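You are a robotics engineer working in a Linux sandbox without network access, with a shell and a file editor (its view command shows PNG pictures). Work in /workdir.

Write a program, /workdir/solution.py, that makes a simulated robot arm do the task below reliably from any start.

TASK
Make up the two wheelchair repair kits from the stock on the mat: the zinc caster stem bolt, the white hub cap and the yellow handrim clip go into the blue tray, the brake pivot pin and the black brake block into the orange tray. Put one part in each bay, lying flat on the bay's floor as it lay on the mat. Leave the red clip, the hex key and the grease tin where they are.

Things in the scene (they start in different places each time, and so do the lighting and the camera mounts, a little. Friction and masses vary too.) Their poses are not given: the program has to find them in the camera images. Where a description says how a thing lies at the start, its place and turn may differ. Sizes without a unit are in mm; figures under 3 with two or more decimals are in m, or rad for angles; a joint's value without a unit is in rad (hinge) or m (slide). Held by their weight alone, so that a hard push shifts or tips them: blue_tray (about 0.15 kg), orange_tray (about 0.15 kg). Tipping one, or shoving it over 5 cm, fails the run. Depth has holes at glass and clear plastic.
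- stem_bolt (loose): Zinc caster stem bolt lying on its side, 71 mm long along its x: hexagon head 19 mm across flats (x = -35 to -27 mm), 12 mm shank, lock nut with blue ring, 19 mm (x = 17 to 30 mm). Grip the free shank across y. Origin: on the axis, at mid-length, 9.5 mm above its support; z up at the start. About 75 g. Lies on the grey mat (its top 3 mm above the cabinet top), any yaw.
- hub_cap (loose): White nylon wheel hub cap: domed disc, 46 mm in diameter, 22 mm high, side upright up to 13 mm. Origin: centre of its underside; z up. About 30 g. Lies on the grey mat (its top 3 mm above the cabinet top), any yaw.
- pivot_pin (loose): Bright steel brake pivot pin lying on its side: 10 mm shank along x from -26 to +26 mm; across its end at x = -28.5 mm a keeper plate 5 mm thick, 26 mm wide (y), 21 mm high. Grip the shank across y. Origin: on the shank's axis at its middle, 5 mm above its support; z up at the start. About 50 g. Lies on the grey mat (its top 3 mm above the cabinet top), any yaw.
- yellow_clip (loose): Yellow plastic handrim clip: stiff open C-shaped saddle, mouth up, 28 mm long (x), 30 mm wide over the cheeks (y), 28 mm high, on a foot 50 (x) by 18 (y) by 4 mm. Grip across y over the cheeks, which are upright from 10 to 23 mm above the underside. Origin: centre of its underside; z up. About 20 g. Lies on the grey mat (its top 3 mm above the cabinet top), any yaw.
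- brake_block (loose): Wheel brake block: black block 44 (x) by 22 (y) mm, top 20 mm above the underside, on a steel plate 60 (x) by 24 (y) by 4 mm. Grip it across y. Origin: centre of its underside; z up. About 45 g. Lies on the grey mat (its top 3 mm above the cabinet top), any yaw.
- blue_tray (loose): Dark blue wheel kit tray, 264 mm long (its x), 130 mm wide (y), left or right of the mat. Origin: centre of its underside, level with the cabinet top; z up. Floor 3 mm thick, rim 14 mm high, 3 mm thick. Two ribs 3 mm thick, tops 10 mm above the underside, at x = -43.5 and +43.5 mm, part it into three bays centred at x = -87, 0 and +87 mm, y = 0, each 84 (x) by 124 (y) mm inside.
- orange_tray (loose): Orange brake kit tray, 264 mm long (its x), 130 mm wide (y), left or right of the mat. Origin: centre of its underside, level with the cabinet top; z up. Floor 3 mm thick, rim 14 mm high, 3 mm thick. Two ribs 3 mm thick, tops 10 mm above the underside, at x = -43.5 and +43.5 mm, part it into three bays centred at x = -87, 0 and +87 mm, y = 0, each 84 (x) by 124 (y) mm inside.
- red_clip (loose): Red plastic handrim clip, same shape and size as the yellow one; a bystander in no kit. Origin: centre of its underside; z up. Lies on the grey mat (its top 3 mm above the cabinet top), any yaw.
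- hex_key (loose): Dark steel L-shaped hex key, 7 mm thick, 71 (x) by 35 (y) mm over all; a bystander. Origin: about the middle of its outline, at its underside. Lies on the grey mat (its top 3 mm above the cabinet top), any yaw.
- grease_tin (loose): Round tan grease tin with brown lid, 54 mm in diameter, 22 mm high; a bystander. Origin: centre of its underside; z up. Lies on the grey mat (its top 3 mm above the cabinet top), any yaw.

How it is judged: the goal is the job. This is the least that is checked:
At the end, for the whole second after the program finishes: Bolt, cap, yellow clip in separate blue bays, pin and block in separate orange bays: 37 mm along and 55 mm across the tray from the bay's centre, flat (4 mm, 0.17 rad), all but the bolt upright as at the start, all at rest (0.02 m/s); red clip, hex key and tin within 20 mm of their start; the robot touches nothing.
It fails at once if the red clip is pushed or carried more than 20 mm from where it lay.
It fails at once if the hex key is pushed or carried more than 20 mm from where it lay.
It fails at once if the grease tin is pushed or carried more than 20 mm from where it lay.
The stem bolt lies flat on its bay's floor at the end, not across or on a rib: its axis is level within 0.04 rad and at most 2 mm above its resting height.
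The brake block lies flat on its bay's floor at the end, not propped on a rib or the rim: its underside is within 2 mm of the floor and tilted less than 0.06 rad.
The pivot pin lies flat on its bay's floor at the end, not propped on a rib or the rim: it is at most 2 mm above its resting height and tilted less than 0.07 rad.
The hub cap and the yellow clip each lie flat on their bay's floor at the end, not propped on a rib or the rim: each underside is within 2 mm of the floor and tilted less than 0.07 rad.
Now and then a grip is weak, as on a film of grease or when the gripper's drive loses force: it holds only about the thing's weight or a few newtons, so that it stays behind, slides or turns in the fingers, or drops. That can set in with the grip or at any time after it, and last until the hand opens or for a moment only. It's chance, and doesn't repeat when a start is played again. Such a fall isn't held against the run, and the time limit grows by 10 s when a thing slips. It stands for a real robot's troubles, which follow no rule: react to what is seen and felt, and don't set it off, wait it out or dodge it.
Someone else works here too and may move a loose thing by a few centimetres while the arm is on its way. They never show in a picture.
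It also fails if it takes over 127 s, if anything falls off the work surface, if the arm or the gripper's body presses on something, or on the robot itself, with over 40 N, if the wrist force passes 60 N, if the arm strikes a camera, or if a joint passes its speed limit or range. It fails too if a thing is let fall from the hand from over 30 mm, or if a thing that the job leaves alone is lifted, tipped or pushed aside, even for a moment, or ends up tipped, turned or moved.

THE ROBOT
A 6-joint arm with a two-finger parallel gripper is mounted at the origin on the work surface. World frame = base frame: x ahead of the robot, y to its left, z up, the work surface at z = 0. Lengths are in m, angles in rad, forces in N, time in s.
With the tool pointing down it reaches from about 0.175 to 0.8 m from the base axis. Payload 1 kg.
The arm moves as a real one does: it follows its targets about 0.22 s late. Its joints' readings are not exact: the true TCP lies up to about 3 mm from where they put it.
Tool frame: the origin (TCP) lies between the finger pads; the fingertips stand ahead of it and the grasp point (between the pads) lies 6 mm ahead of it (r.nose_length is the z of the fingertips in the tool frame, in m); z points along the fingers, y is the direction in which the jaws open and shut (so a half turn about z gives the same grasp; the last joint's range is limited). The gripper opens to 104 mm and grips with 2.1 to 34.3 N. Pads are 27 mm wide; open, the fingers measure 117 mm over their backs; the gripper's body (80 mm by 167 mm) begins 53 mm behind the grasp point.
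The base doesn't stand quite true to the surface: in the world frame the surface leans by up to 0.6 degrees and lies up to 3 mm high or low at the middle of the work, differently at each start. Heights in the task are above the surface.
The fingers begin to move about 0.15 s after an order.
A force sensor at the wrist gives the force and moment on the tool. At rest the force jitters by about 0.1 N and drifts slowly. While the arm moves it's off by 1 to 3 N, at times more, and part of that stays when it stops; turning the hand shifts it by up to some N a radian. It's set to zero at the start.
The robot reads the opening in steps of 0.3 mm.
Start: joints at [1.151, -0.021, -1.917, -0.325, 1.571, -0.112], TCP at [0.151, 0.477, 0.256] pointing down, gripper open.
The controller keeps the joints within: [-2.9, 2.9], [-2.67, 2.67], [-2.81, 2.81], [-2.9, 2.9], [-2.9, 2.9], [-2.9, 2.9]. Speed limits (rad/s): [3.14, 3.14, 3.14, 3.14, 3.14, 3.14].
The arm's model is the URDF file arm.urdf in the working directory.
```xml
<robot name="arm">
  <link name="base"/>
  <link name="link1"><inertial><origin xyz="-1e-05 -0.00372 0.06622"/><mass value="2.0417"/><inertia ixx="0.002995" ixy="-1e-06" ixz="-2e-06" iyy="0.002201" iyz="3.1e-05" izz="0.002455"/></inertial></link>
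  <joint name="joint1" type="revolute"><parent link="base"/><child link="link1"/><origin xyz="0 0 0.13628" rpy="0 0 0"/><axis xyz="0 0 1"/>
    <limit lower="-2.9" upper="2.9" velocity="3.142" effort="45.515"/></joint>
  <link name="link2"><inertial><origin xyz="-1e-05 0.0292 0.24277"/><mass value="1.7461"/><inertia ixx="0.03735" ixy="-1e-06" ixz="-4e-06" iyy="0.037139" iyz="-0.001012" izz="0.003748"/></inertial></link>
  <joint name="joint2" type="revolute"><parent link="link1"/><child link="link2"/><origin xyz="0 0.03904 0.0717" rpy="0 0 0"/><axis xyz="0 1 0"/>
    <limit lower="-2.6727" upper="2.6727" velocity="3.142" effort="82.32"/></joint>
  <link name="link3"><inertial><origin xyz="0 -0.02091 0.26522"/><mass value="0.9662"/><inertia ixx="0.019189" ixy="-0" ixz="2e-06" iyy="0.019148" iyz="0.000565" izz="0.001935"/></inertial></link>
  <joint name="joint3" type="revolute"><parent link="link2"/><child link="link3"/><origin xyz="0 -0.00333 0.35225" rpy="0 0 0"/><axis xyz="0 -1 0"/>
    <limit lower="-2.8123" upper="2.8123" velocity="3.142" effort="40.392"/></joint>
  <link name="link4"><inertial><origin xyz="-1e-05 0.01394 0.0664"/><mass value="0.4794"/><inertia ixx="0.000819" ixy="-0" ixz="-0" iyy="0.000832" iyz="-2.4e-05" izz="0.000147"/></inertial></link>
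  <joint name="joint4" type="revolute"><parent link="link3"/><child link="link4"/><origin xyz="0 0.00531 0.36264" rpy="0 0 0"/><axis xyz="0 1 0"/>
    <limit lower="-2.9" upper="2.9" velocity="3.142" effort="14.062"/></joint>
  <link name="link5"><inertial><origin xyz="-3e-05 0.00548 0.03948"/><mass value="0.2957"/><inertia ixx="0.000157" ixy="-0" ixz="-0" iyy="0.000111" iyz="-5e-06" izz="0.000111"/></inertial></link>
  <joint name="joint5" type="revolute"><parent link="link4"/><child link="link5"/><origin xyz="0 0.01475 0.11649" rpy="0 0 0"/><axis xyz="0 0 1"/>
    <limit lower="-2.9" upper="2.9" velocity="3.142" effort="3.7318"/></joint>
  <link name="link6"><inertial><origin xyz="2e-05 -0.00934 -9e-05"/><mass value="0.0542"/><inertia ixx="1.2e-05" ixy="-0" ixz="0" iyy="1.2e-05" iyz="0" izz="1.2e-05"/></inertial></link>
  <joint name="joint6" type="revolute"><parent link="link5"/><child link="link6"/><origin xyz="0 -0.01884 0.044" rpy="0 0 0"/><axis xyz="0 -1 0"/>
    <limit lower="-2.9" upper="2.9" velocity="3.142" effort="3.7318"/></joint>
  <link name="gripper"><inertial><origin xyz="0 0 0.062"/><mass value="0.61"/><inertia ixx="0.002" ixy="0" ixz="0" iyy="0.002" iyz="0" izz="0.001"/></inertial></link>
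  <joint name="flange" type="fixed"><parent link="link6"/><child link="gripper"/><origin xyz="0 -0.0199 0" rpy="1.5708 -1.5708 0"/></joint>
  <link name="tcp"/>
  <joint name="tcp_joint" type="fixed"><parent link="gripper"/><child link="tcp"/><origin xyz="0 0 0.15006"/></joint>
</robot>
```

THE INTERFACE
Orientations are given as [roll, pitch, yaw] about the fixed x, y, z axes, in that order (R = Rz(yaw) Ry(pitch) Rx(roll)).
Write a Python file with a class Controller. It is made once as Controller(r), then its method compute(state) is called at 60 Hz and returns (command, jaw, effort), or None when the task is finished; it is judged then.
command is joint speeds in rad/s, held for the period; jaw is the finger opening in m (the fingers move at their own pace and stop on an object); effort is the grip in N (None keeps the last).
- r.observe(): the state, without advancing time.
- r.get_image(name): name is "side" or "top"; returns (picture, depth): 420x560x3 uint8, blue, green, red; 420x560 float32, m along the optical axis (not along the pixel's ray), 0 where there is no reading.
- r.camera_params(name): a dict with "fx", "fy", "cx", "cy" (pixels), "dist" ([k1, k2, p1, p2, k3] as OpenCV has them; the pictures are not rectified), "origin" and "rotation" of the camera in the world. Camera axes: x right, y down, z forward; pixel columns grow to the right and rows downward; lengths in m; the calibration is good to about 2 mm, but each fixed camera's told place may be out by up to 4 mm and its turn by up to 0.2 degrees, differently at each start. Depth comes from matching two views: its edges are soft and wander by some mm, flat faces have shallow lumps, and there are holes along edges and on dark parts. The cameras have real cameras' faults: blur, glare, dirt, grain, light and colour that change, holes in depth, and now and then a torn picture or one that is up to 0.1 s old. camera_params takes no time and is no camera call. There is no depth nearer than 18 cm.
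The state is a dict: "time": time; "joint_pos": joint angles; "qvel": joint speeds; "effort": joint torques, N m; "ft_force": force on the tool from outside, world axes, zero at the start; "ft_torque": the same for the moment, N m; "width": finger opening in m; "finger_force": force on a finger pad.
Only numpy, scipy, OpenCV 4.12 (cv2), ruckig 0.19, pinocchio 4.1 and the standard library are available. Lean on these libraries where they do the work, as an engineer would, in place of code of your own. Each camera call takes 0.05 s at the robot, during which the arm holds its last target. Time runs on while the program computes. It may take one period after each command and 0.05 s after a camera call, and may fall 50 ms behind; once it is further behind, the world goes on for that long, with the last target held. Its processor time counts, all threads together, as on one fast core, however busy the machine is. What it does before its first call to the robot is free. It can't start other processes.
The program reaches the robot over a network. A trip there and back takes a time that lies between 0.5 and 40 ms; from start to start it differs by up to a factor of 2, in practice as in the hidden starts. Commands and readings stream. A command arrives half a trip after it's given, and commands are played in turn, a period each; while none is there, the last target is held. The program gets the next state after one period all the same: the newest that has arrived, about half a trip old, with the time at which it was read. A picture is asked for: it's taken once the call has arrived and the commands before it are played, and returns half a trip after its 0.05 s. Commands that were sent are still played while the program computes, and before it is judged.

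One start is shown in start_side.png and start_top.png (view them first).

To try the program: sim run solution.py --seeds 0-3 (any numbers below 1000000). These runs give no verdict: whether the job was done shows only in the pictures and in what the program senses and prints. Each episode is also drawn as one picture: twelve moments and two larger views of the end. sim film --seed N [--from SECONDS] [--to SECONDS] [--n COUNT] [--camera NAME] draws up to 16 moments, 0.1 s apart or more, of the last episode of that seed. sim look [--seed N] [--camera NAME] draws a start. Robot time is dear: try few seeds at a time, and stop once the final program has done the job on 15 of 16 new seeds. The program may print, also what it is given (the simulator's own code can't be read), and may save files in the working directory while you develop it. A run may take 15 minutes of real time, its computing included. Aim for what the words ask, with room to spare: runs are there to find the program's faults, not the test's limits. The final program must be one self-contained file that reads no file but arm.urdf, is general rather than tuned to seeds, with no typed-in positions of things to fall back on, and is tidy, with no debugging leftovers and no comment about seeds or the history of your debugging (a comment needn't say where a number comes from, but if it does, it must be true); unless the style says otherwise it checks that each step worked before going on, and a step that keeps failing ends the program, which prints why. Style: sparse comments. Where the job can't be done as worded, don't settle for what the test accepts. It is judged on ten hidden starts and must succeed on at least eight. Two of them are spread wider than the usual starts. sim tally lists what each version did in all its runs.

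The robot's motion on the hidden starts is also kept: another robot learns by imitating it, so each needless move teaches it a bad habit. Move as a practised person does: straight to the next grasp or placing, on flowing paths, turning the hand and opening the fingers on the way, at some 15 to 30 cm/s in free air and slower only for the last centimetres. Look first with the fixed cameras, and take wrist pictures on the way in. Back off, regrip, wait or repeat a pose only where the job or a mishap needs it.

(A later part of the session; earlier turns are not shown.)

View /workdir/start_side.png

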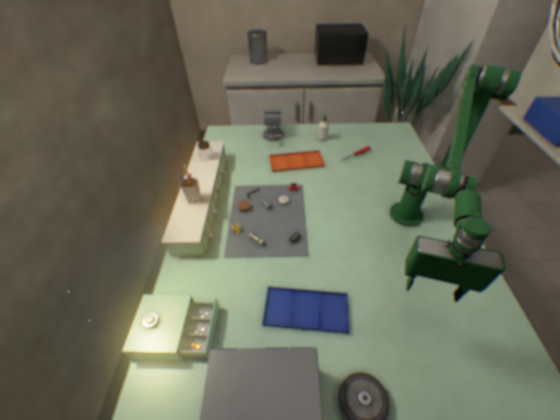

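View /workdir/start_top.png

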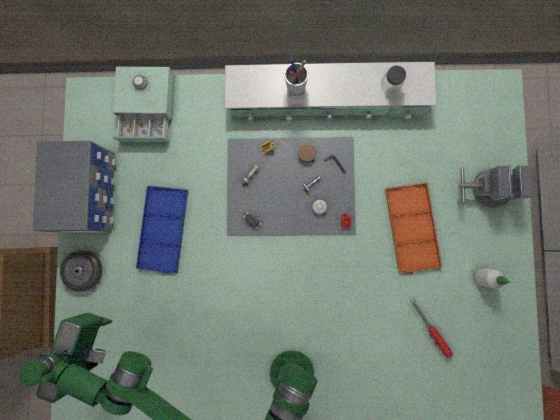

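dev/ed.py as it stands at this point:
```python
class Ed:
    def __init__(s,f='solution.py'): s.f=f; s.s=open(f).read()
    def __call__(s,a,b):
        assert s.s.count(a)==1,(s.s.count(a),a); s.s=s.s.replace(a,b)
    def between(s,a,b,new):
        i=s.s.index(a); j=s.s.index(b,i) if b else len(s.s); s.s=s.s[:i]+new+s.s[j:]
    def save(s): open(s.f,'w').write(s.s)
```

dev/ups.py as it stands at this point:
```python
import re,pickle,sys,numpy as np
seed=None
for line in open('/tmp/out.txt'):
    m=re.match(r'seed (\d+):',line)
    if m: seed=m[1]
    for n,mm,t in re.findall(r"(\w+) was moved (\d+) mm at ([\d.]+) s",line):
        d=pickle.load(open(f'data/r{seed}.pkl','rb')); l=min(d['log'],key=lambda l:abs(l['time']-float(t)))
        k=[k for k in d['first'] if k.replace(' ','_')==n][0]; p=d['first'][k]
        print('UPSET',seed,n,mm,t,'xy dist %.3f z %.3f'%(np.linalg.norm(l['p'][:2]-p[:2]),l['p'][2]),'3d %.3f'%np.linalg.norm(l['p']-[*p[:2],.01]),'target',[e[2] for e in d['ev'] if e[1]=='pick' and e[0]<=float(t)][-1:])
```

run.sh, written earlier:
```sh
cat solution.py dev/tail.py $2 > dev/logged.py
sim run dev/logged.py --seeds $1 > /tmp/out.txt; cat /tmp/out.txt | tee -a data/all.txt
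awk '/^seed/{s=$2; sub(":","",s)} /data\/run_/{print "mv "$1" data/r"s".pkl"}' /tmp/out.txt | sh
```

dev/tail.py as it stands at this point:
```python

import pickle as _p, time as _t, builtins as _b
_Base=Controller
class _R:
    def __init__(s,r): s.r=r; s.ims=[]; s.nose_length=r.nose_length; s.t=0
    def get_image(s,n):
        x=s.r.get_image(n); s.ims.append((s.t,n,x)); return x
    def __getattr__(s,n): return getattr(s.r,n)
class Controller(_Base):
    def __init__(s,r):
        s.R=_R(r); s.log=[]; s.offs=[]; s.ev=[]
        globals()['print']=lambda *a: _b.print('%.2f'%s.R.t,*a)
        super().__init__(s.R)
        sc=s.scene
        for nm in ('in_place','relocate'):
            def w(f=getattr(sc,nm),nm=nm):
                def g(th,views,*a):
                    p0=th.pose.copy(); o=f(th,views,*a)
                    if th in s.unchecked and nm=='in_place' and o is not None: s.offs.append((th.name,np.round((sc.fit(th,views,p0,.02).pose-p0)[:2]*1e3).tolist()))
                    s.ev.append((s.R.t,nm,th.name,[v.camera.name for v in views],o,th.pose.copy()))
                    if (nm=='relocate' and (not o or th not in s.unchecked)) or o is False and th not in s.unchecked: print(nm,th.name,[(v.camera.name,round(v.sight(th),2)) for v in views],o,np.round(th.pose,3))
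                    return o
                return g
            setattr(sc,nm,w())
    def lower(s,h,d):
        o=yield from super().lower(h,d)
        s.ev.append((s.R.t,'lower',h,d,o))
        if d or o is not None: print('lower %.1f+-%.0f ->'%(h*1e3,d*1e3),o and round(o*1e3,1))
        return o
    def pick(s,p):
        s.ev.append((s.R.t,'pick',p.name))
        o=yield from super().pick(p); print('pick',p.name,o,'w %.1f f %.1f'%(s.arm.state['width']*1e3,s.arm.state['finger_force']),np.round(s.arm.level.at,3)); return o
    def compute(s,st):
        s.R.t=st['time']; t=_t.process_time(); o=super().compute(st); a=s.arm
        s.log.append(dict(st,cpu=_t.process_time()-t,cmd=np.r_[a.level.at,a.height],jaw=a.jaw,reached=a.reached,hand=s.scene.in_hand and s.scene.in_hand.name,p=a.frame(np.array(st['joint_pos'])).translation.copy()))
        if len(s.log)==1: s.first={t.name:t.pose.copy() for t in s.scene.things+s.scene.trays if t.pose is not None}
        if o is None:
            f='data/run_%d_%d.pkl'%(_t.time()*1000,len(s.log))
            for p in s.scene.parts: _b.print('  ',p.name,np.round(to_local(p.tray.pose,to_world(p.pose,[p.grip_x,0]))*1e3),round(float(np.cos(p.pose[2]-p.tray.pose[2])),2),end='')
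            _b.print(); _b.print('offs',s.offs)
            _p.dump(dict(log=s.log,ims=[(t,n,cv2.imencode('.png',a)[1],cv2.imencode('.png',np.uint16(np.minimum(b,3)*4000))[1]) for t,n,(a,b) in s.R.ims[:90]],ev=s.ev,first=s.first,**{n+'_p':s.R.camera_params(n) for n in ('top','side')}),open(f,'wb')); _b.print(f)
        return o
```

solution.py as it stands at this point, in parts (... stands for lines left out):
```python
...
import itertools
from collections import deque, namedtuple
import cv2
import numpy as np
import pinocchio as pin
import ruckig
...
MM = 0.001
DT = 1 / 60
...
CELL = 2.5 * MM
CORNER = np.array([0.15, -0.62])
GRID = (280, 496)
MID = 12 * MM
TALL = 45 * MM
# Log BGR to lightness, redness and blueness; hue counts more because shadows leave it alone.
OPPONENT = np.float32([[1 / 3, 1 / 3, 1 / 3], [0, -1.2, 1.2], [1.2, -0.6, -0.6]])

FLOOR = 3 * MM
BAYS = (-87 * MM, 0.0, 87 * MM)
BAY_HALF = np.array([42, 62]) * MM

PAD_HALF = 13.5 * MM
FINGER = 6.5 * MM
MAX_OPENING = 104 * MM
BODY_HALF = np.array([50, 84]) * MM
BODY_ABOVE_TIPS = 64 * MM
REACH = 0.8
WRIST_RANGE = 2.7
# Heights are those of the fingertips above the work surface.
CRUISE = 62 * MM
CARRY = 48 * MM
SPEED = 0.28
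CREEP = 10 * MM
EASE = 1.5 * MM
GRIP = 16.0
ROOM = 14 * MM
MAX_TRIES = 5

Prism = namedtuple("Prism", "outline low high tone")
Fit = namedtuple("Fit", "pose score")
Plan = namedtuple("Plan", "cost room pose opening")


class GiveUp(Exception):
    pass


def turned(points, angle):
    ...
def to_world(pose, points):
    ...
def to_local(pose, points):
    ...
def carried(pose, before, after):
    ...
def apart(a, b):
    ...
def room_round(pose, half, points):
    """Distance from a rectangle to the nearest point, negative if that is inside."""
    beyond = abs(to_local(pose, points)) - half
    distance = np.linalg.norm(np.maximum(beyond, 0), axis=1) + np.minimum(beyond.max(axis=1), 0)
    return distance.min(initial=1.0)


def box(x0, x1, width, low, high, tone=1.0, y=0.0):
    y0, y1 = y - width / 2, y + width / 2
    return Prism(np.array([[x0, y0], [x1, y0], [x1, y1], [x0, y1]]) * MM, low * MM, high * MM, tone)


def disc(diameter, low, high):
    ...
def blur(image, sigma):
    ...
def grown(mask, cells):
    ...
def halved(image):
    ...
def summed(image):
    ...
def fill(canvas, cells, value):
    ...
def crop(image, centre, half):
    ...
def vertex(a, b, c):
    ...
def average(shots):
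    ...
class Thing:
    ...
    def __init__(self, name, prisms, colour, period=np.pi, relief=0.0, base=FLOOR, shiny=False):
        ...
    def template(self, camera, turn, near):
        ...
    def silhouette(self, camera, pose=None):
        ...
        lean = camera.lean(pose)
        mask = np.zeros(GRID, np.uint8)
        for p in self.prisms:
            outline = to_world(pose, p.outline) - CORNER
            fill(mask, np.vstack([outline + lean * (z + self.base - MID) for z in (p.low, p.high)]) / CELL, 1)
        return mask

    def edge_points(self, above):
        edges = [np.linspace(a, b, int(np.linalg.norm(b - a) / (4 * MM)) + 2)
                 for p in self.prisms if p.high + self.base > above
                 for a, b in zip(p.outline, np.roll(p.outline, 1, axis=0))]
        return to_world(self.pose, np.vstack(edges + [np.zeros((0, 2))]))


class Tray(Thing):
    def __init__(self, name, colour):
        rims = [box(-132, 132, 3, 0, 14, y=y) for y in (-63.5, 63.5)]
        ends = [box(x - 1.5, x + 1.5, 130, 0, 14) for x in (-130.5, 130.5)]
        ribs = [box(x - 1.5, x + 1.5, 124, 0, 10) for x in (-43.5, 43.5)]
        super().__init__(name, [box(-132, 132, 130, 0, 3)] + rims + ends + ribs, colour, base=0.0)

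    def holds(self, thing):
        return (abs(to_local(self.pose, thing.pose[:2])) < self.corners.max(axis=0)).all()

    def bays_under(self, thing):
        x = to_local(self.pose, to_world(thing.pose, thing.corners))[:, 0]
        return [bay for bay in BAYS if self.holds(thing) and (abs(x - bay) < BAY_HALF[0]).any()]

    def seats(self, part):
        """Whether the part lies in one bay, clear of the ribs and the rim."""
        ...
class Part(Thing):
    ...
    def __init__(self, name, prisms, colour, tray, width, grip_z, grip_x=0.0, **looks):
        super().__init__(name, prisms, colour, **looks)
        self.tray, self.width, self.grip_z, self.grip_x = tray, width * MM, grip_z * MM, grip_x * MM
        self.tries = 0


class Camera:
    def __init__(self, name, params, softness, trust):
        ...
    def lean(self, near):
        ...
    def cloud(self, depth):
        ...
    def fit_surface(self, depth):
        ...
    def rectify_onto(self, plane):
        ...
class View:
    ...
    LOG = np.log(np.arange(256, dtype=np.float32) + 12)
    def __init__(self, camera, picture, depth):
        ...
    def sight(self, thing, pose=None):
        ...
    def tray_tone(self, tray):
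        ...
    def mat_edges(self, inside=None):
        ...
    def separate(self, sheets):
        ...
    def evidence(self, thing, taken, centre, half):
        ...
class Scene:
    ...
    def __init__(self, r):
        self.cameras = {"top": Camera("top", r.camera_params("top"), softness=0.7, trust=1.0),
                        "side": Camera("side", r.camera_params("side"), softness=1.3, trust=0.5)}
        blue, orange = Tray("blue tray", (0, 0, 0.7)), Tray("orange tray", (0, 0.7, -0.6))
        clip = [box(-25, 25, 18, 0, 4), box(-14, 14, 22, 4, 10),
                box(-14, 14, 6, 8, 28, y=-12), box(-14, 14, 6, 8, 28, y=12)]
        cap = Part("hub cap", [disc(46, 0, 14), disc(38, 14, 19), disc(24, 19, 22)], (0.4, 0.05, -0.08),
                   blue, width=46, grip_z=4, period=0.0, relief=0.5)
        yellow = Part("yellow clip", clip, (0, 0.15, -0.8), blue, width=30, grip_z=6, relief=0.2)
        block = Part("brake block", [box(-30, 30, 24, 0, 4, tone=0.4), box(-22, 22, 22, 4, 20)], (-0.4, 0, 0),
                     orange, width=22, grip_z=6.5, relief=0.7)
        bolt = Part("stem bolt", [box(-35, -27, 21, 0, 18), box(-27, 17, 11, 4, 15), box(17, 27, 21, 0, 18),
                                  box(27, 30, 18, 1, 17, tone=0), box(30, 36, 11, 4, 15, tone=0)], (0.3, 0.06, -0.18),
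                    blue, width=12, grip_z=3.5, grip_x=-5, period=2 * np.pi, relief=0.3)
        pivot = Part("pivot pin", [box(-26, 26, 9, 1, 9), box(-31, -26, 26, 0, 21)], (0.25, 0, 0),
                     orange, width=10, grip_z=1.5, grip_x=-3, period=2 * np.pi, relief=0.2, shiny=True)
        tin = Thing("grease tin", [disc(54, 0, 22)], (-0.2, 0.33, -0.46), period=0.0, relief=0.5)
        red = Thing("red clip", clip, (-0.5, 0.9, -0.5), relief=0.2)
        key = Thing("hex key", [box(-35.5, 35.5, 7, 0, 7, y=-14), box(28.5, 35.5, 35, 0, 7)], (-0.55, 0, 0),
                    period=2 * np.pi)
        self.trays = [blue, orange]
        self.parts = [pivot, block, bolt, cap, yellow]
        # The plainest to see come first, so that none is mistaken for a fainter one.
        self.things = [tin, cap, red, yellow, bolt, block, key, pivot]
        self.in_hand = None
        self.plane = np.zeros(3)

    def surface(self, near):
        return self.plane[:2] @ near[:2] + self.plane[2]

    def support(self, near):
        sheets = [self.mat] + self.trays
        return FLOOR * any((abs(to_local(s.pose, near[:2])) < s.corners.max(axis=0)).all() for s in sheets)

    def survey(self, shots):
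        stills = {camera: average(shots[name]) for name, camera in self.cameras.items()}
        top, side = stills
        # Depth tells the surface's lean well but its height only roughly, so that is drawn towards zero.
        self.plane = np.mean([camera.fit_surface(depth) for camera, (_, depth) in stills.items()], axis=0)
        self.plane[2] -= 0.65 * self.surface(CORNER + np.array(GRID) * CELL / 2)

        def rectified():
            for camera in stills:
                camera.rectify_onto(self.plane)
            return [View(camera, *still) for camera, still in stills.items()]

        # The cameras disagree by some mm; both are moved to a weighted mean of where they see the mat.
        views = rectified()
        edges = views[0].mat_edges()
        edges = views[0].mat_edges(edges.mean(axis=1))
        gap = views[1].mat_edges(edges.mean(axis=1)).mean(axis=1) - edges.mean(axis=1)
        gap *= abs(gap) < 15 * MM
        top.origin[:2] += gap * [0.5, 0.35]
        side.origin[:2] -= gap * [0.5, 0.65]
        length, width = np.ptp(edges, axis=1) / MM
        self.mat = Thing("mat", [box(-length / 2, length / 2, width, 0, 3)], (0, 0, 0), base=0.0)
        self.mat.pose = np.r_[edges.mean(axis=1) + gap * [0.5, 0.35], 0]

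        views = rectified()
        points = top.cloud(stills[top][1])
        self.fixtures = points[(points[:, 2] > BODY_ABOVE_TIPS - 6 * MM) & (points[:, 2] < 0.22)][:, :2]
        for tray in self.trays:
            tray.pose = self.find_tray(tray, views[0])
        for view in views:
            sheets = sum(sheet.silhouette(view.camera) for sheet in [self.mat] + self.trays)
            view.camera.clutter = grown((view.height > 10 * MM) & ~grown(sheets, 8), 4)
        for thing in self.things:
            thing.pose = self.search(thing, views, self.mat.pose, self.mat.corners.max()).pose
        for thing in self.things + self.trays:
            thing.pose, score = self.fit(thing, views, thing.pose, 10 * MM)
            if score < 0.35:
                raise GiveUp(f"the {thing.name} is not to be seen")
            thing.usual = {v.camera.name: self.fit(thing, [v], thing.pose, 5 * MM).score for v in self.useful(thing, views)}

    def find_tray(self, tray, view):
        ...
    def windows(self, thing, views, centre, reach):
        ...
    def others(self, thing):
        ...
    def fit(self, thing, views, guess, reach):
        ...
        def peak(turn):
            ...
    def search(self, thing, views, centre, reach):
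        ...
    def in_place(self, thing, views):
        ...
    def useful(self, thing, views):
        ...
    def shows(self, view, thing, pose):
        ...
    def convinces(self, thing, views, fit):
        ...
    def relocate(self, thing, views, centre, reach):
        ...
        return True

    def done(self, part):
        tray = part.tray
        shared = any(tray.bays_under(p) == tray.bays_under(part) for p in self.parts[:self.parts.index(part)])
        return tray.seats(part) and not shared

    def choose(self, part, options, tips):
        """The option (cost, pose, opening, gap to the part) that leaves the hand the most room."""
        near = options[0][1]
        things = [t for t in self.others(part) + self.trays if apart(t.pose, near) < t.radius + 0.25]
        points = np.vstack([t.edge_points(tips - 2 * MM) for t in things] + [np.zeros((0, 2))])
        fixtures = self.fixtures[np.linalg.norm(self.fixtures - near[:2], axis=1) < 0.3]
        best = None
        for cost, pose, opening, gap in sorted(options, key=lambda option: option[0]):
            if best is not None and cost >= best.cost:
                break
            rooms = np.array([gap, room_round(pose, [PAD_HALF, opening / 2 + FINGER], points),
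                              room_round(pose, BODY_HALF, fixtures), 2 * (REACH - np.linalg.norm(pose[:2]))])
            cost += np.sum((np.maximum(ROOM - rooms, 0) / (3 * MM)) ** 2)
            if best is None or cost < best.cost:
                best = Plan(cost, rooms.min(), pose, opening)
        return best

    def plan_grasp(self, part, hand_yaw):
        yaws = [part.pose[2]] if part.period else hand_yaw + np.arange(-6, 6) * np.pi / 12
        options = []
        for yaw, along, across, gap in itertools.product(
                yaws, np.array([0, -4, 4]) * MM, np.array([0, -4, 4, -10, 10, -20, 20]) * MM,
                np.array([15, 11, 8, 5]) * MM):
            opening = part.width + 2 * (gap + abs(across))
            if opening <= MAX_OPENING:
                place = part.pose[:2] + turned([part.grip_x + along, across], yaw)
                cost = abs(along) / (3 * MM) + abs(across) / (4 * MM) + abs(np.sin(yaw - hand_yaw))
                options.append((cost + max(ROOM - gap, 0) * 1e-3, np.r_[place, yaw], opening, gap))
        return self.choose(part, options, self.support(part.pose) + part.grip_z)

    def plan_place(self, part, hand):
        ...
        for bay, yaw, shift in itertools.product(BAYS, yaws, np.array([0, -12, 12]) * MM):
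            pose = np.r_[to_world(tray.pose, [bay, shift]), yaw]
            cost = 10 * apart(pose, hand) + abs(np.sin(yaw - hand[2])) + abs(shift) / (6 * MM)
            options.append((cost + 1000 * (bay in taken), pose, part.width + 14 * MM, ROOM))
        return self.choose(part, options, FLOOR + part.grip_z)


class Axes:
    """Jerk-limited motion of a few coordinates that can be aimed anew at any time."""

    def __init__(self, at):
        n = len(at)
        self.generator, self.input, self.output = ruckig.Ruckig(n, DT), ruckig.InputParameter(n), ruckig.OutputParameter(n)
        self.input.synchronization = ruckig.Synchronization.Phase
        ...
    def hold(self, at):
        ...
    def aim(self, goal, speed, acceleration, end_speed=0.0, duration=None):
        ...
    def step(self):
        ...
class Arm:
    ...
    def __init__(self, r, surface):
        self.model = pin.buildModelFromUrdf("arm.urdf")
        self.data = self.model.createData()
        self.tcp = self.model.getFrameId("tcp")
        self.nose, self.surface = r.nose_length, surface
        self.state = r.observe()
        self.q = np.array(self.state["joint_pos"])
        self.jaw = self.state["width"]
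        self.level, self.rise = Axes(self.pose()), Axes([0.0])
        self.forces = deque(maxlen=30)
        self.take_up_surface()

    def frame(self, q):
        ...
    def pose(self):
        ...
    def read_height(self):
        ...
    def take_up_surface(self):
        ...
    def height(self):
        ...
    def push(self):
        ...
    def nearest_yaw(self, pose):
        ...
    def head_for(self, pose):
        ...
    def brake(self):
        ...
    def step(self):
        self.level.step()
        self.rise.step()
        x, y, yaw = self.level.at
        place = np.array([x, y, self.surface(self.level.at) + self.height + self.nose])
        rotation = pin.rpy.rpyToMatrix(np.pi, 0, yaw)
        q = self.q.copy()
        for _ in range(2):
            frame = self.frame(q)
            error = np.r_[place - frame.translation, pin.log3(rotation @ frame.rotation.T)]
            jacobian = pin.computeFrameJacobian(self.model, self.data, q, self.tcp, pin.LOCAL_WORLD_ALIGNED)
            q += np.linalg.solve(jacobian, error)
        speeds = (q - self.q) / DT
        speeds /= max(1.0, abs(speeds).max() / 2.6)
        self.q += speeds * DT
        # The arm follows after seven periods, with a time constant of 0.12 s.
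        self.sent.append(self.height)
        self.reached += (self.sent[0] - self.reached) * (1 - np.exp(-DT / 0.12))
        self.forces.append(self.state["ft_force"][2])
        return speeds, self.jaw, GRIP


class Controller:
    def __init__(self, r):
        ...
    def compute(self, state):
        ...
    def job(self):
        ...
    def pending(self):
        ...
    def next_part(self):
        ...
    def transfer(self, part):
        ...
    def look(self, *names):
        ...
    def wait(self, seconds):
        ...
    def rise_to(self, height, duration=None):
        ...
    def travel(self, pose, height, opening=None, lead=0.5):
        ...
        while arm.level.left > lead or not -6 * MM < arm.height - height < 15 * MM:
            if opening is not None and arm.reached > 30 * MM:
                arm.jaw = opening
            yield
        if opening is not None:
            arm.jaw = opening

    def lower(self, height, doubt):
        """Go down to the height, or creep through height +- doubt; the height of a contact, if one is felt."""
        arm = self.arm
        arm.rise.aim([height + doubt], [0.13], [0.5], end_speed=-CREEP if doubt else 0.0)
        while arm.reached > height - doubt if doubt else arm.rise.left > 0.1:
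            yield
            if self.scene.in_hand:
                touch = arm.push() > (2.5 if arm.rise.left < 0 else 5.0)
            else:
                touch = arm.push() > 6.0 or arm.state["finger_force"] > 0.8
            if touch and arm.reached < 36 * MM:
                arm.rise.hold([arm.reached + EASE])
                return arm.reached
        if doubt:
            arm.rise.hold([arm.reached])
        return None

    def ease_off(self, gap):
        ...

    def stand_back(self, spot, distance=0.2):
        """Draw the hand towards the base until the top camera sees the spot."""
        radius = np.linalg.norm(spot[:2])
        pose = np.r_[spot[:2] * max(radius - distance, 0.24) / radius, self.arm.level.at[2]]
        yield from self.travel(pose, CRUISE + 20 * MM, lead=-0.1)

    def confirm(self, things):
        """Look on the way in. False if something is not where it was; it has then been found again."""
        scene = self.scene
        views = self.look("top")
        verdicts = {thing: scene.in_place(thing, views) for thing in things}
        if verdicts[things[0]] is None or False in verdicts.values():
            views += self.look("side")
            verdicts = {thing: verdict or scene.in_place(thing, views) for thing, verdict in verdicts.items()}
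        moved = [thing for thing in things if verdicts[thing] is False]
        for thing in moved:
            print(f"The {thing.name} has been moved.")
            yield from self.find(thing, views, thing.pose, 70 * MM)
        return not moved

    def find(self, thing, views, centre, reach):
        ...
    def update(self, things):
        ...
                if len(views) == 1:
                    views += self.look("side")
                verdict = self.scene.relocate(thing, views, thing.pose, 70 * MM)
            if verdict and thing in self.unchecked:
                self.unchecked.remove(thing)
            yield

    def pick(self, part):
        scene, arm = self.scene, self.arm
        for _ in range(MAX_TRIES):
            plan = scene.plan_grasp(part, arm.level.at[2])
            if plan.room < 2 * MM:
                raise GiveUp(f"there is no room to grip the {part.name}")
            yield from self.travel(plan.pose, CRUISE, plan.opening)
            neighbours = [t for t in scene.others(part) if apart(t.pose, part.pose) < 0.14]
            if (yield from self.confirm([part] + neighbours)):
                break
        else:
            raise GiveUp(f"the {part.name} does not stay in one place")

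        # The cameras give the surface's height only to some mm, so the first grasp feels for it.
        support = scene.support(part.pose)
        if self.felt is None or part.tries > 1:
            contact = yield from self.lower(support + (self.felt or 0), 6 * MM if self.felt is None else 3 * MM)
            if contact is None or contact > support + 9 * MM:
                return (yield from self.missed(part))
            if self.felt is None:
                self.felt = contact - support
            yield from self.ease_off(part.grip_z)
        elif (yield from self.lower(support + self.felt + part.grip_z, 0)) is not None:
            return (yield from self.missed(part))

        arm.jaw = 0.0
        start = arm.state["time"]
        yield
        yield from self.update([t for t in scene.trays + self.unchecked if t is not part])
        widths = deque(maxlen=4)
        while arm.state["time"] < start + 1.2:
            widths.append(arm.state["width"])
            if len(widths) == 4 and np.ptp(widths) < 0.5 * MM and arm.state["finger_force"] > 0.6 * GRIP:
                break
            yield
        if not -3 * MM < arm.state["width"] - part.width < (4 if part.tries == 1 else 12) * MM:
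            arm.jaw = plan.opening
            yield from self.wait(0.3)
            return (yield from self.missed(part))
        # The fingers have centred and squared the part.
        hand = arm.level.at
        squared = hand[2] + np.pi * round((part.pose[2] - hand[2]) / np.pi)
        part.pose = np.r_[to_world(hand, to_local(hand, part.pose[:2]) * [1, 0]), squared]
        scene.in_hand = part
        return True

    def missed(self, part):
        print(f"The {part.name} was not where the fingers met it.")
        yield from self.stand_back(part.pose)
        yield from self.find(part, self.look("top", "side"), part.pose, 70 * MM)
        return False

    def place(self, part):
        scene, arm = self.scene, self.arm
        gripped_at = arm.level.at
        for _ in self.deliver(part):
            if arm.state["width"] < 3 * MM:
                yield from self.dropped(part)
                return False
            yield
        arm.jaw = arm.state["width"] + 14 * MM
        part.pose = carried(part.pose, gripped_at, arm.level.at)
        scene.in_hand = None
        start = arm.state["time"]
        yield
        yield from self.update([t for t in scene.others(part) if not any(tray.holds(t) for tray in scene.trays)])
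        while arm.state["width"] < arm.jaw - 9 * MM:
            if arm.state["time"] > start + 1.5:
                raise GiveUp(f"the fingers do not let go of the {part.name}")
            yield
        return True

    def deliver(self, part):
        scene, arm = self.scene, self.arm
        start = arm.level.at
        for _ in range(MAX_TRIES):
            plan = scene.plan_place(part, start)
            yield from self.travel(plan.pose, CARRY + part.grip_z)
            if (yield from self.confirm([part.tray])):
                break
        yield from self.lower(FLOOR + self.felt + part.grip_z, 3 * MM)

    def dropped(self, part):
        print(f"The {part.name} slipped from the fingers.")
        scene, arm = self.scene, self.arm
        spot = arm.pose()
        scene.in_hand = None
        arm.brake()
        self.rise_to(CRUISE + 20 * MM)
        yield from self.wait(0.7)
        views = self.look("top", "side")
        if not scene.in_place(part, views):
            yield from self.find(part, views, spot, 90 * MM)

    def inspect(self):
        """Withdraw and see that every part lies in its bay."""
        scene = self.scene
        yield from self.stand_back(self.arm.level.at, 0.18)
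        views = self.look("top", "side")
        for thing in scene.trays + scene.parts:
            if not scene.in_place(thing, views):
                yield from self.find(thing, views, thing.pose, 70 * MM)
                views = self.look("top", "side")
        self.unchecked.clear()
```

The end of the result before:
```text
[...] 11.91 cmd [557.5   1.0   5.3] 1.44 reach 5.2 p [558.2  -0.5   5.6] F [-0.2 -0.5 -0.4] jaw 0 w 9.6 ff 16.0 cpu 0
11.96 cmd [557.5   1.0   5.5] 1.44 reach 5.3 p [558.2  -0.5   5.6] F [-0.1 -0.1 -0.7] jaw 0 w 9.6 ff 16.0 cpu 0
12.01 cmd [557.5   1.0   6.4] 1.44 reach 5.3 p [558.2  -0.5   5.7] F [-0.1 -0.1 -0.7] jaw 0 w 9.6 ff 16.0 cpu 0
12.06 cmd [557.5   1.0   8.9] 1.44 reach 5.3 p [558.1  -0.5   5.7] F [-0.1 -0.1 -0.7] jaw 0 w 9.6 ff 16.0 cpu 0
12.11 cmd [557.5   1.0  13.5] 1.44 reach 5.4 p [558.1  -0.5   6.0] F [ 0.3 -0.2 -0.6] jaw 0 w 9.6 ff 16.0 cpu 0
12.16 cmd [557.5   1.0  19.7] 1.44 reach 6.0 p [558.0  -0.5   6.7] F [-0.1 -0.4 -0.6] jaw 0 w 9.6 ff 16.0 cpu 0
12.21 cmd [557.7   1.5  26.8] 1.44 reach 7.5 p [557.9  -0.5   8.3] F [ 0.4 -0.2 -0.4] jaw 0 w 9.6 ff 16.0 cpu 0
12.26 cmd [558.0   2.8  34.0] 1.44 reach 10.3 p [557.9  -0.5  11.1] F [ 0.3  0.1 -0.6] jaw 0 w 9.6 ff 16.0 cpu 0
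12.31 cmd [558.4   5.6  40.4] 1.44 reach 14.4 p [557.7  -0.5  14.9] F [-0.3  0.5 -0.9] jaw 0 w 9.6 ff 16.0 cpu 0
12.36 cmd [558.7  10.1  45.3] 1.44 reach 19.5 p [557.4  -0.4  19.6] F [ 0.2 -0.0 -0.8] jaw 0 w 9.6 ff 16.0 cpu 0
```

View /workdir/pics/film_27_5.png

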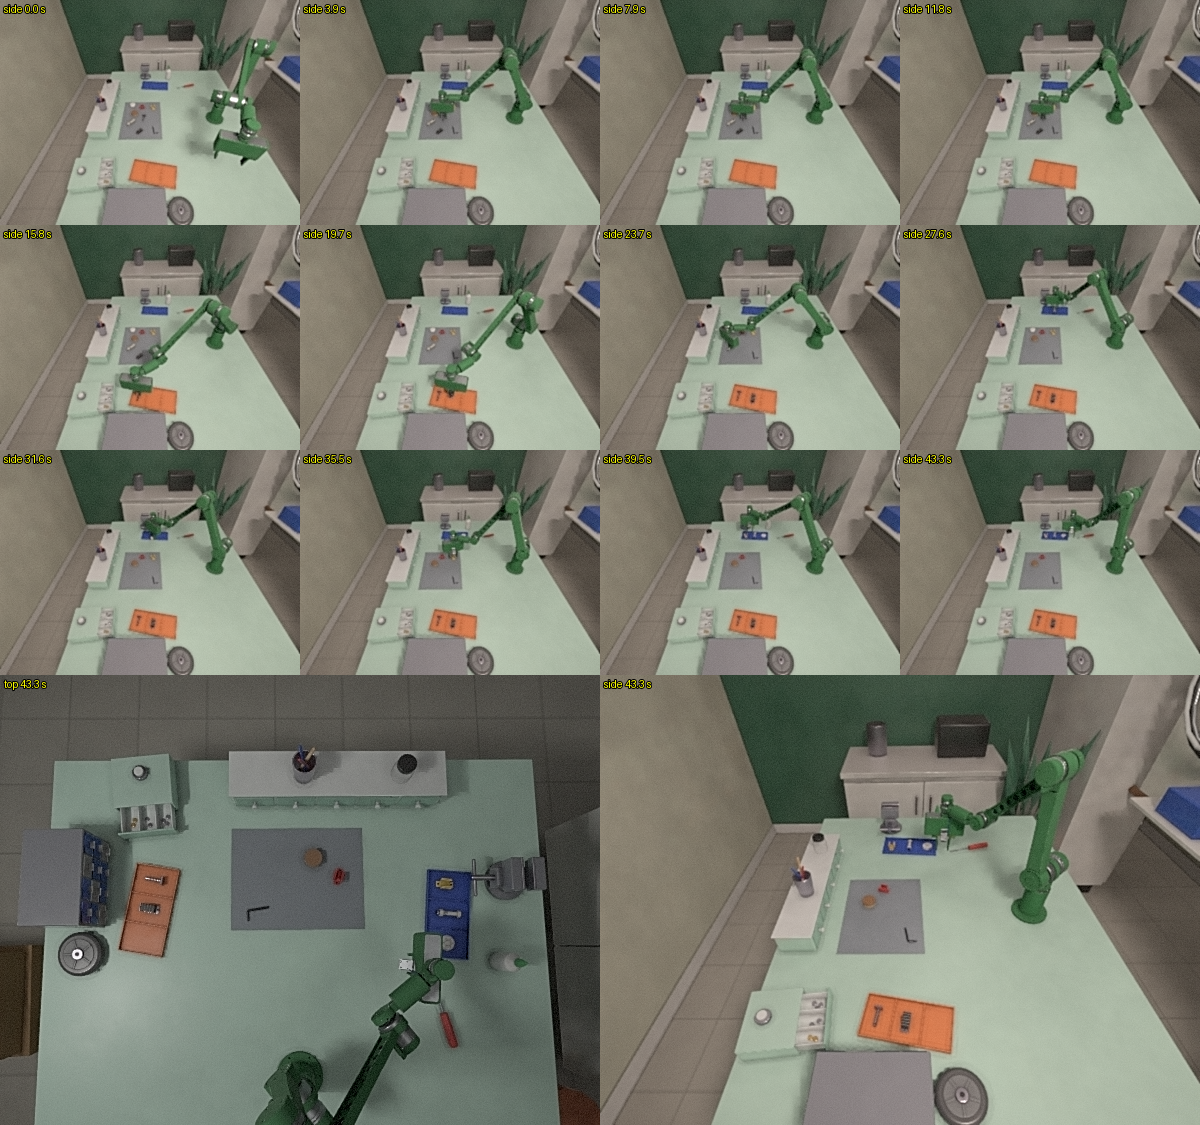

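```bash
cd /workdir; python3 - <<'E'
import sys; sys.path.insert(0,'dev')
from ed import Ed
rep=Ed()
rep('''Plan = namedtuple("Plan", "cost room pose opening")''','''Plan = namedtuple("Plan", "cost pose opening tips room")''')
rep("FLOOR = 3 * MM\n","FLOOR, RIB, RIM = 3 * MM, 10 * MM, 14 * MM\n")
rep("grip_z=3.5","grip_z=3")
rep.between("    def choose(self","class Axes",'''    def choose(self, part, options):
        """The plan that best trades its own cost against room for the fingers and the gripper's body."""
        near = options[0].pose
        things = [t for t in self.others(part) + self.trays if apart(t.pose, near) < t.radius + 0.25]
        fixtures = self.fixtures[np.linalg.norm(self.fixtures - near[:2], axis=1) < 0.3]
        points, best = {}, None
        for plan in sorted(options, key=lambda plan: plan.cost + cramp(plan.room)):
            if best is not None and plan.cost + cramp(plan.room) >= best.cost:
                break
            if plan.tips not in points:
                points[plan.tips] = np.vstack([NO_POINTS] + [t.edge_points(plan.tips - MM) for t in things])
            rooms = [plan.room, room_round(plan.pose, [PAD_HALF, plan.opening / 2 + FINGER], points[plan.tips]),
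                     room_round(plan.pose, BODY_HALF, fixtures), 3 * (REACH - np.linalg.norm(plan.pose[:2]))]
            cost = plan.cost + sum(map(cramp, rooms))
            if best is None or cost < best.cost:
                best = plan._replace(cost=cost, room=min(rooms))
        return best

    def plan_grasp(self, part, hand_yaw):
        yaws = [part.pose[2]] if part.period else hand_yaw + np.arange(-6, 6) * np.pi / 12
        levels = {self.support(part.pose) + part.grip_z: 0}
        # A part that has come to lie against a rib or the rim is gripped above it.
        if any(room_round(t.pose, t.corners.max(axis=0), part.pose[None, :2]) < part.radius for t in self.trays):
            levels.update({RIB + EASE: 25, RIM + EASE: 35})
        options = []
        for yaw, tips, along, across, gap in itertools.product(
                yaws, levels, np.array([0, -4, 4]) * MM, np.array([0, -4, 4, -10, 10, -20, 20]) * MM,
                np.array([15, 11, 8, 5]) * MM):
            opening = part.width + 2 * (gap + abs(across))
            if opening <= MAX_OPENING:
                pose = np.r_[part.pose[:2] + turned([part.grip_x + along, across], yaw), yaw]
                cost = levels[tips] + abs(along) / (3 * MM) + abs(across) / (4 * MM) + abs(np.sin(yaw - hand_yaw))
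                options.append(Plan(cost, pose, opening, tips, gap))
        return self.choose(part, options)

    def plan_place(self, part, hand):
        tray = part.tray
        taken = {bay for other in self.others(part) for bay in tray.bays_under(other)}
        yaws = tray.pose[2] + (np.array([np.pi / 2]) if part.period else np.arange(12) * np.pi / 12)
        options = []
        for bay, yaw, shift in itertools.product(BAYS, yaws, np.array([0, -12, 12]) * MM):
            pose = np.r_[to_world(tray.pose, [bay, shift]), yaw]
            cost = 1000 * (bay in taken) + 10 * apart(pose, hand) + abs(np.sin(yaw - hand[2])) + abs(shift) / (6 * MM)
            options.append(Plan(cost, pose, part.width + RELEASE, FLOOR + part.grip_z, ROOM))
        return self.choose(part, options)


''')
rep("np.vstack(edges + [np.zeros((0, 2))])","np.vstack([NO_POINTS] + edges)")
rep('''def box(x0''','''def cramp(room):
    return (max(ROOM - room, 0) / (3 * MM)) ** 2 + 100 * (room < MIN_ROOM)


def box(x0''')
rep("ROOM = 14 * MM\n","RELEASE = 14 * MM\nROOM, MIN_ROOM = 14 * MM, 2 * MM\n")
rep('''Prism = namedtuple''','''NO_POINTS = np.zeros((0, 2))
Prism = namedtuple''')
rep("self.jaw = self.state[\"width\"]","self.jaw, self.effort = self.state[\"width\"], GRIP")
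rep("return speeds, self.jaw, GRIP","return speeds, self.jaw, self.effort")
rep.between("    def lower(self","    def confirm",'''    def lower(self, height, lowest=None):
        """Go down to the height and creep on to the lowest, if given. The height of a contact, if one is felt."""
        arm = self.arm
        arm.rise.aim([height], [0.13], [0.5], end_speed=0.0 if lowest is None else -CREEP)
        while arm.rise.left > 0 if lowest is None else arm.reached > lowest:
            yield
            if self.scene.in_hand:
                touch = arm.push() > (2.5 if arm.rise.left < 0 else 5.0)
            else:
                touch = arm.push() > 6.0 or arm.state["finger_force"] > 0.8
            if touch and arm.reached < 40 * MM:
                arm.rise.hold([arm.reached + EASE])
                return arm.reached
        if lowest is not None:
            arm.rise.hold([arm.reached + EASE / 2])
        return None

    def ease_off(self, gap):
        """Lift the fingertips off what they touch; friction in the joints holds so small a move back."""
        arm = self.arm
        start, goal = arm.read_height(), arm.reached + gap
        arm.rise.hold([goal + EASE])
        for _ in range(round(0.4 / DT)):
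            if arm.read_height() > start + 0.25 * gap:
                break
            yield
        arm.rise.hold([goal])

    def stand_back(self, spot, distance=0.2):
        """Draw the hand towards the free space in front of the base, so that the top camera sees the spot."""
        way = 0.4 * self.scene.mat.pose[:2] - spot[:2]
        place = spot[:2] + way * min(1.0, distance / np.linalg.norm(way))
        yield from self.travel(np.r_[place, self.arm.level.at[2]], CRUISE + 10 * MM, lead=-0.1)

''')
rep.between("    def pick(self","    def dropped",'''    def pick(self, part):
        scene, arm = self.scene, self.arm
        plan = yield from self.approach(part)
        if plan is None:
            return False
        if not ((yield from self.reach_down(part, plan)) and (yield from self.grip(part, plan))):
            print(f"The {part.name} was not where the fingers met it.")
            yield from self.stand_back(part.pose)
            yield from self.find(part, self.look("top", "side"), part.pose, 70 * MM)
            return False
        # The fingers have centred and squared the part.
        hand = arm.level.at
        squared = hand[2] + np.pi * round((part.pose[2] - hand[2]) / np.pi)
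        part.pose = np.r_[to_world(hand, to_local(hand, part.pose[:2]) * [1, 0]), squared]
        scene.in_hand = part
        return True

    def approach(self, part):
        scene = self.scene
        for _ in range(MAX_TRIES):
            if scene.done(part):
                return None
            plan = scene.plan_grasp(part, self.arm.level.at[2])
            if plan.room < MIN_ROOM:
                raise GiveUp(f"there is no room to grip the {part.name}")
            yield from self.travel(plan.pose, CRUISE, plan.opening)
            neighbours = [t for t in scene.others(part) if apart(t.pose, part.pose) < 0.14]
            if (yield from self.confirm([part] + neighbours)):
                return plan
        raise GiveUp(f"the {part.name} does not stay in one place")

    def reach_down(self, part, plan):
        """Bring the fingertips to gripping height. The cameras give the surface only to some mm, so the
        first grasp feels for it, and so does any grasp of a part that has left the mat."""
        support = self.scene.support(part.pose)
        part.held_at = plan.tips - support
        if self.felt is None:
            contact = yield from self.lower(support + 6 * MM, support - 9 * MM)
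            if contact is None or contact > support + 9 * MM:
                return False
            self.felt = contact - support
            yield from self.ease_off(part.grip_z)
            return True
        if self.scene.mat.holds(part) and part.grip_z > 2 * MM and part.held_at < part.grip_z + MM:
            return (yield from self.lower(plan.tips + self.felt)) is None
        contact = yield from self.lower(plan.tips + self.felt + 6 * MM, plan.tips + self.felt - 3 * MM)
        if contact is not None:
            yield from self.ease_off(EASE)
        return contact is None or contact < plan.tips + self.felt + 6 * MM

    def grip(self, part, plan):
        arm = self.arm
        for _ in range(2):
            arm.jaw, arm.effort = 0.0, GRIP
            start = arm.state["time"]
            yield
            yield from self.update([t for t in self.scene.trays + self.unchecked if t is not part])
            widths = deque([np.inf], maxlen=4)
            while np.ptp(widths) > 0.5 * MM or arm.state["time"] < start + 0.35:
                widths.append(arm.state["width"])
                yield
            fits = -3 * MM < arm.state["width"] - part.width < (4 if part.tries == 1 else 12) * MM
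            if fits and arm.state["finger_force"] > 0.5 * GRIP:
                return True
            arm.jaw = plan.opening
            yield from self.wait(0.35)
            if not fits:
                break
            print(f"The grip on the {part.name} is weak.")
        return False

    def place(self, part):
        scene, arm = self.scene, self.arm
        gripped_at = arm.level.at
        for _ in self.deliver(part):
            if arm.state["width"] < 3 * MM:
                yield from self.dropped(part)
                return False
            yield
        arm.jaw, arm.effort = arm.state["width"] + RELEASE, GRIP
        part.pose = carried(part.pose, gripped_at, arm.level.at)
        scene.in_hand = None
        start = arm.state["time"]
        yield
        yield from self.update([t for t in scene.others(part) if scene.mat.holds(t)])
        while arm.state["width"] < arm.jaw - RELEASE + 4 * MM:
            if arm.state["time"] > start + 2:
                raise GiveUp(f"the fingers do not let go of the {part.name}")
            yield
        return True

    def deliver(self, part):
        scene, arm = self.scene, self.arm
        start = arm.level.at
        for _ in range(MAX_TRIES):
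            yield from self.travel(scene.plan_place(part, start).pose, CARRY + part.held_at)
            if (yield from self.confirm([part.tray])):
                break
        else:
            raise GiveUp(f"the {part.tray.name} does not stay in one place")
        floor = FLOOR + self.felt
        contact = yield from self.lower(floor + part.held_at + 3 * MM, floor + min(part.held_at, part.grip_z) - 3 * MM)
        if contact is not None and contact > floor + part.grip_z + 5 * MM:
            yield from self.settle(floor + part.grip_z + EASE)

    def settle(self, height):
        """The part has slid or turned in the fingers: hold it loosely and let the floor level it."""
        arm = self.arm
        unloaded = np.median(arm.forces)
        arm.effort = 0.25 * GRIP
        arm.rise.aim([height], [1.5 * CREEP], [0.5])
        yield from self.wait(0.25)
        while arm.reached > height + MM and arm.forces[-1] < unloaded + 10:
            yield
        arm.rise.hold([arm.reached + EASE])

''')
rep('''    def holds(self, thing):
        return (abs(to_local(self.pose, thing.pose[:2])) < self.corners.max(axis=0)).all()

''','')
rep('''    def edge_points(self''','''    def holds(self, thing):
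        return (abs(to_local(self.pose, thing.pose[:2])) < self.corners.max(axis=0)).all()

    def edge_points(self''')
rep.between("    def support(self","    def survey",'''    def support(self, part):
        return FLOOR * any(sheet.holds(part) for sheet in [self.mat] + self.trays)

''')
rep.s=rep.s.replace("support(part.pose)","support(part)")
rep("        self.tries = 0\n","        self.held_at, self.tries = self.grip_z, 0\n")
rep.save()
t=Ed('dev/tail.py')
t("def lower(s,h,d):","def lower(s,h,d=None):")
t("print('lower %.1f+-%.0f ->'%(h*1e3,d*1e3),o and round(o*1e3,1))","print('lower %.1f ->'%(h*1e3),o and round(o*1e3,1))")
t("if d or o is not None","if d is not None or o is not None")
t.save()
E
echo "seed 3: x stem_bolt was moved 25 mm at 2.3 s" > /tmp/out.txt; python3 dev/ups.py
sh dev/run.sh 8-13 | grep -v "drawn"
```

```text
UPSET 3 stem_bolt 25 2.3 xy dist 0.256 z 0.175 3d 0.305 target ['pivot pin']
seed 8: ran (38.65 s, 0.92 s of it while the program computed)
  peaks (forces smoothed over 0.04 s; joint_speed as a share of its limit): {'wrist_N': 7.29, 'joint_speed': 0.66}; upsets: ['stem_bolt was moved 16 mm at 2.6 s']
  printed:
    numpy/_core/_methods.py:235: RuntimeWarning: invalid value encountered in subtract
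      return um.subtract(
    4.67 lower 9.0 -> 2.5
    5.25 pick pivot pin True w 9.6 f 16.0 [ 0.453 -0.074  1.843]
    7.95 lower 7.0 -> 2.5
    8.09 in_place stem bolt [('top', 1.0)] False [0.508 0.086 0.023]
    8.09 relocate stem bolt [('top', 1.0), ('side', 1.0)] True [ 0.518  0.098 -0.005]
    10.62 pick brake block True w 21.9 f 16.0 [ 0.526 -0.146  0.035]
    13.16 lower 12.0 -> 8.7
    16.50 pick stem bolt True w 11.5 f 16.0 [ 0.513  0.099 -0.005]
    16.95 The stem bolt slipped from the fingers.
    17.65 relocate stem bolt [('top', 0.23), ('side', 0.02)] False [ 0.518  0.098 -0.005]
    19.15 relocate stem bolt [('top', 1.0), ('side', 1.0)] True [ 0.517  0.095 -0.048]
    21.31 pick stem bolt True w 11.5 f 16.0 [ 0.512  0.095 -0.048]
    23.76 lower 8.5 -> 5.6
    26.97 pick hub cap True w 44.9 f 16.0 [ 0.688 -0.012 -1.458]
    30.12 lower 9.5 -> 7.3
    32.52 pick yellow clip True w 29.9 f 16.0 [ 0.467  0.152 -0.745]
    34.90 lower 11.5 -> 9.1
    36.62 Both kits are made up.
       pivot pin [87. -0.] 0.0   brake block [-4.  7.] 0.0   stem bolt [87. -0.] 0.0   hub cap [-0.  0.] 0.97   yellow clip [-83.   6.] -0.02
    offs [('pivot pin', [2.0, -4.0]), ('brake block', [4.0, -6.0]), ('stem bolt', [3.0, 5.0]), ('hub cap', [-1.0, 3.0]), ('yellow clip', [3.0, 7.0])]
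    data/run_1799222913838_2070.pkl
seed 9: ran (42.24 s, 0.9 s of it while the program computed)
  peaks (forces smoothed over 0.04 s; joint_speed as a share of its limit): {'wrist_N': 6.81, 'joint_speed': 0.48}; upsets: ['stem_bolt was moved 22 mm at 2.6 s']
  printed:
    numpy/_core/_methods.py:235: RuntimeWarning: invalid value encountered in subtract
      return um.subtract(
    4.75 lower 9.0 -> 3.2
    5.38 pick pivot pin True w 9.6 f 16.0 [ 0.587 -0.024  0.336]
    8.45 lower 7.7 -> 2.6
    8.58 in_place stem bolt [('top', 1.0)] False [0.498 0.041 5.995]
    8.58 relocate stem bolt [('top', 1.0), ('side', 0.22)] True [0.479 0.03  5.965]
    11.86 pick brake block True w 21.9 f 16.0 [ 0.476 -0.114 -0.148]
    14.96 lower 12.7 -> 9.9
    17.71 pick stem bolt True w 11.5 f 16.0 [ 0.474  0.032 -0.319]
    20.82 lower 9.2 -> 6.4
    24.23 pick hub cap True w 44.9 f 16.0 [ 0.601  0.048 -1.462]
    27.42 lower 10.2 -> 6.8
    30.95 pick yellow clip True w 29.9 f 16.0 [ 0.695  0.115 -1.259]
    31.53 The yellow clip slipped from the fingers.
    33.92 pick yellow clip True w 29.9 f 16.0 [ 0.695  0.115 -1.259]
    37.34 lower 12.2 -> 9.5
    39.08 relocate stem bolt [('top', 0.51), ('side', 0.38)] False [ 0.493 -0.39   1.67 ]
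    40.14 relocate stem bolt [('top', 1.0), ('side', 0.91)] True [ 0.494 -0.391  1.669]
    40.14 Both kits are made up.
       pivot pin [94. -3.] 0.03   brake block [-80.   9.] -0.03   stem bolt [-80.   3.] 0.01   hub cap [97.  3.] 0.99   yellow clip [7. 4.] 0.01
    offs [('pivot pin', [7.0, -0.0]), ('brake block', [6.0, 10.0]), ('stem bolt', [5.0, 6.0]), ('hub cap', [10.0, 3.0]), ('yellow clip', [6.0, 5.0])]
    data/run_1799222931625_2269.pkl
seed 10: ran (37.94 s, 0.78 s of it while the program computed)
  peaks (forces smoothed over 0.04 s; joint_speed as a share of its limit): {'wrist_N': 5.14, 'joint_speed': 0.44}
  printed:
    numpy/_core/_methods.py:235: RuntimeWarning: invalid value encountered in subtract
      return um.subtract(
    4.50 lower 9.0 -> 4.9
    5.18 pick pivot pin True w 9.6 f 16.0 [0.684 0.114 1.225]
    8.72 lower 9.4 -> 5.9
    12.05 pick brake block True w 21.9 f 15.9 [0.565 0.063 0.729]
    15.27 lower 14.4 -> 12.6
    18.27 pick stem bolt True w 11.5 f 16.0 [ 0.628 -0.115  0.921]
    21.49 lower 10.9 -> 6.5
    24.59 pick hub cap True w 45.2 f 16.0 [ 0.518 -0.07   1.426]
    27.64 lower 11.9 -> 8.1
    31.06 pick yellow clip True w 29.9 f 16.0 [ 0.458 -0.157 -0.446]
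    34.41 lower 13.9 -> 10.6
    36.14 Both kits are made up.
       pivot pin [87. -0.] 0.0   brake block [ 0. -0.] 0.0   stem bolt [-87.   0.] 0.0   hub cap [0. 0.] -0.97   yellow clip [87.  0.] 0.0
    offs [('pivot pin', [3.0, -0.0]), ('brake block', [2.0, 2.0]), ('stem bolt', [2.0, 3.0]), ('hub cap', [0.0, 5.0]), ('yellow clip', [3.0, 3.0])]
    data/run_1799222901865_2067.pkl
seed 11: ran (41.78 s, 0.93 s of it while the program computed)
  peaks (forces smoothed over 0.04 s; joint_speed as a share of its limit): {'wrist_N': 5.37, 'joint_speed': 0.33}
  printed:
    numpy/_core/_methods.py:235: RuntimeWarning: invalid value encountered in subtract
      return um.subtract(
    5.17 lower 9.0 -> -0.7
    5.83 pick pivot pin True w 9.6 f 16.0 [0.682 0.086 0.724]
    9.53 lower 3.8 -> -2.0
    12.77 in_place orange tray [('top', 1.0)] False [ 0.455 -0.387  2.989]
    12.77 relocate orange tray [('top', 1.0), ('side', 0.84)] True [ 0.447 -0.384  3.   ]
    13.05 pick brake block True w 21.9 f 16.0 [0.578 0.089 1.681]
    13.58 The brake block slipped from the fingers.
    15.84 pick brake block True w 21.9 f 16.0 [0.578 0.089 1.681]
    19.24 lower 8.8 -> 5.5
    22.35 pick stem bolt True w 11.5 f 16.0 [ 0.637 -0.07   1.5  ]
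    25.42 lower 5.3 -> 2.0
    28.62 pick hub cap True w 45.2 f 16.0 [ 0.515 -0.099  1.39 ]
    31.75 lower 6.3 -> 3.4
    34.92 pick yellow clip True w 29.9 f 16.0 [ 0.57  -0.044  0.57 ]
    38.17 lower 8.3 -> 5.8
    39.91 Both kits are made up.
       pivot pin [-95.   4.] -0.03   brake block [-9.  0.] 0.02   stem bolt [-87.   0.] -0.0   hub cap [-3. -3.] -0.98   yellow clip [87.  0.] 0.0
    offs [('pivot pin', [8.0, -5.0]), ('brake block', [9.0, -1.0]), ('stem bolt', [2.0, 3.0]), ('hub cap', [4.0, 4.0]), ('yellow clip', [1.0, -2.0])]
    data/run_1799222920465_2261.pkl
seed 12: ran (34.35 s, 0.81 s of it while the program computed)
  peaks (forces smoothed over 0.04 s; joint_speed as a share of its limit): {'wrist_N': 7.05, 'joint_speed': 0.59}
  printed:
    numpy/_core/_methods.py:235: RuntimeWarning: invalid value encountered in subtract
      return um.subtract(
    4.12 lower 9.0 -> 2.5
    4.72 pick pivot pin True w 9.6 f 16.0 [ 0.477  0.136 -0.165]
    7.20 lower 7.0 -> 4.8
    10.18 pick brake block True w 22.2 f 15.8 [ 0.557 -0.003  1.915]
    12.99 lower 12.0 -> 8.2
    15.49 pick stem bolt True w 11.5 f 16.0 [0.565 0.112 1.183]
    18.60 lower 8.5 -> 6.1
    21.52 pick hub cap True w 44.9 f 16.0 [ 0.643 -0.033  1.438]
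    24.18 lower 9.5 -> 6.7
    26.77 pick yellow clip True w 29.9 f 16.0 [ 0.522 -0.126 -1.28 ]
    29.32 lower 11.5 -> 7.7
    31.06 relocate stem bolt [('top', 0.58), ('side', 0.67)] False [ 0.474 -0.316  4.58 ]
    32.44 relocate stem bolt [('top', 1.0), ('side', 1.0)] True [ 0.48  -0.312  1.491]
    32.44 Both kits are made up.
       pivot pin [85. -4.] -0.01   brake block [-87.  -0.] 0.0   stem bolt [81.  5.] 0.05   hub cap [-0.  0.] -0.97   yellow clip [-87.  -0.] -0.0
    offs [('pivot pin', [3.0, 6.0]), ('brake block', [0.0, -5.0]), ('stem bolt', [5.0, -3.0]), ('hub cap', [3.0, 4.0]), ('yellow clip', [5.0, 2.0])]
    data/run_1799222984117_1834.pkl
seed 13: ran (41.68 s, 0.94 s of it while the program computed)
  peaks (forces smoothed over 0.04 s; joint_speed as a share of its limit): {'wrist_N': 6.16, 'joint_speed': 0.35}; upsets: ['stem_bolt was moved 32 mm at 2.9 s']
  printed:
    numpy/_core/_methods.py:235: RuntimeWarning: invalid value encountered in subtract
      return um.subtract(
    3.35 in_place stem bolt [('top', 1.0)] False [ 0.548 -0.129  1.131]
    3.35 in_place stem bolt [('top', 1.0), ('side', 0.0)] False [ 0.548 -0.129  1.131]
    3.35 The stem bolt has been moved.
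    3.35 relocate stem bolt [('top', 1.0), ('side', 0.0)] True [ 0.53  -0.156  1.161]
    5.35 lower 9.0 -> 0.5
    6.00 pick pivot pin True w 9.6 f 16.0 [ 0.598 -0.074  2.274]
    9.10 lower 5.0 -> 1.5
    11.89 pick brake block True w 21.9 f 16.0 [0.629 0.059 1.185]
    14.69 lower 10.0 -> 7.7
    18.29 pick stem bolt True w 11.5 f 16.0 [ 0.528 -0.16   1.161]
    20.51 lower 6.5 -> 3.1
    23.57 pick hub cap True w 45.2 f 16.0 [0.553 0.042 1.473]
    26.58 lower 7.5 -> 3.8
    29.92 pick yellow clip True w 29.9 f 16.0 [0.465 0.099 0.309]
    30.52 The yellow clip slipped from the fingers.
    33.25 pick yellow clip True w 29.9 f 16.0 [0.465 0.099 0.309]
    36.70 lower 9.5 -> 5.3
    38.42 relocate hub cap [('top', 0.0), ('side', 0.42)] False [ 0.587 -0.326  0.164]
    39.56 relocate hub cap [('top', 1.0), ('side', 1.0)] True [ 0.589 -0.327  0.   ]
    39.56 Both kits are made up.
       pivot pin [-90.  -6.] 0.01   brake block [0. 0.] 0.0   stem bolt [87.  0.] -0.0   hub cap [-2.  1.] -1.0   yellow clip [-92.   5.] 0.05
    offs [('pivot pin', [5.0, 7.0]), ('brake block', [3.0, 0.0]), ('stem bolt', [4.0, -2.0]), ('hub cap', [2.0, -1.0]), ('yellow clip', [4.0, -6.0])]
    data/run_1799223024485_2236.pkl
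6 run
UPSET 8 stem_bolt 16 2.6 xy dist 0.171 z 0.139 3d 0.214 target ['pivot pin']
UPSET 9 stem_bolt 22 2.6 xy dist 0.170 z 0.144 3d 0.217 target ['pivot pin']
UPSET 13 stem_bolt 32 2.9 xy dist 0.263 z 0.134 3d 0.291 target ['pivot pin']
```

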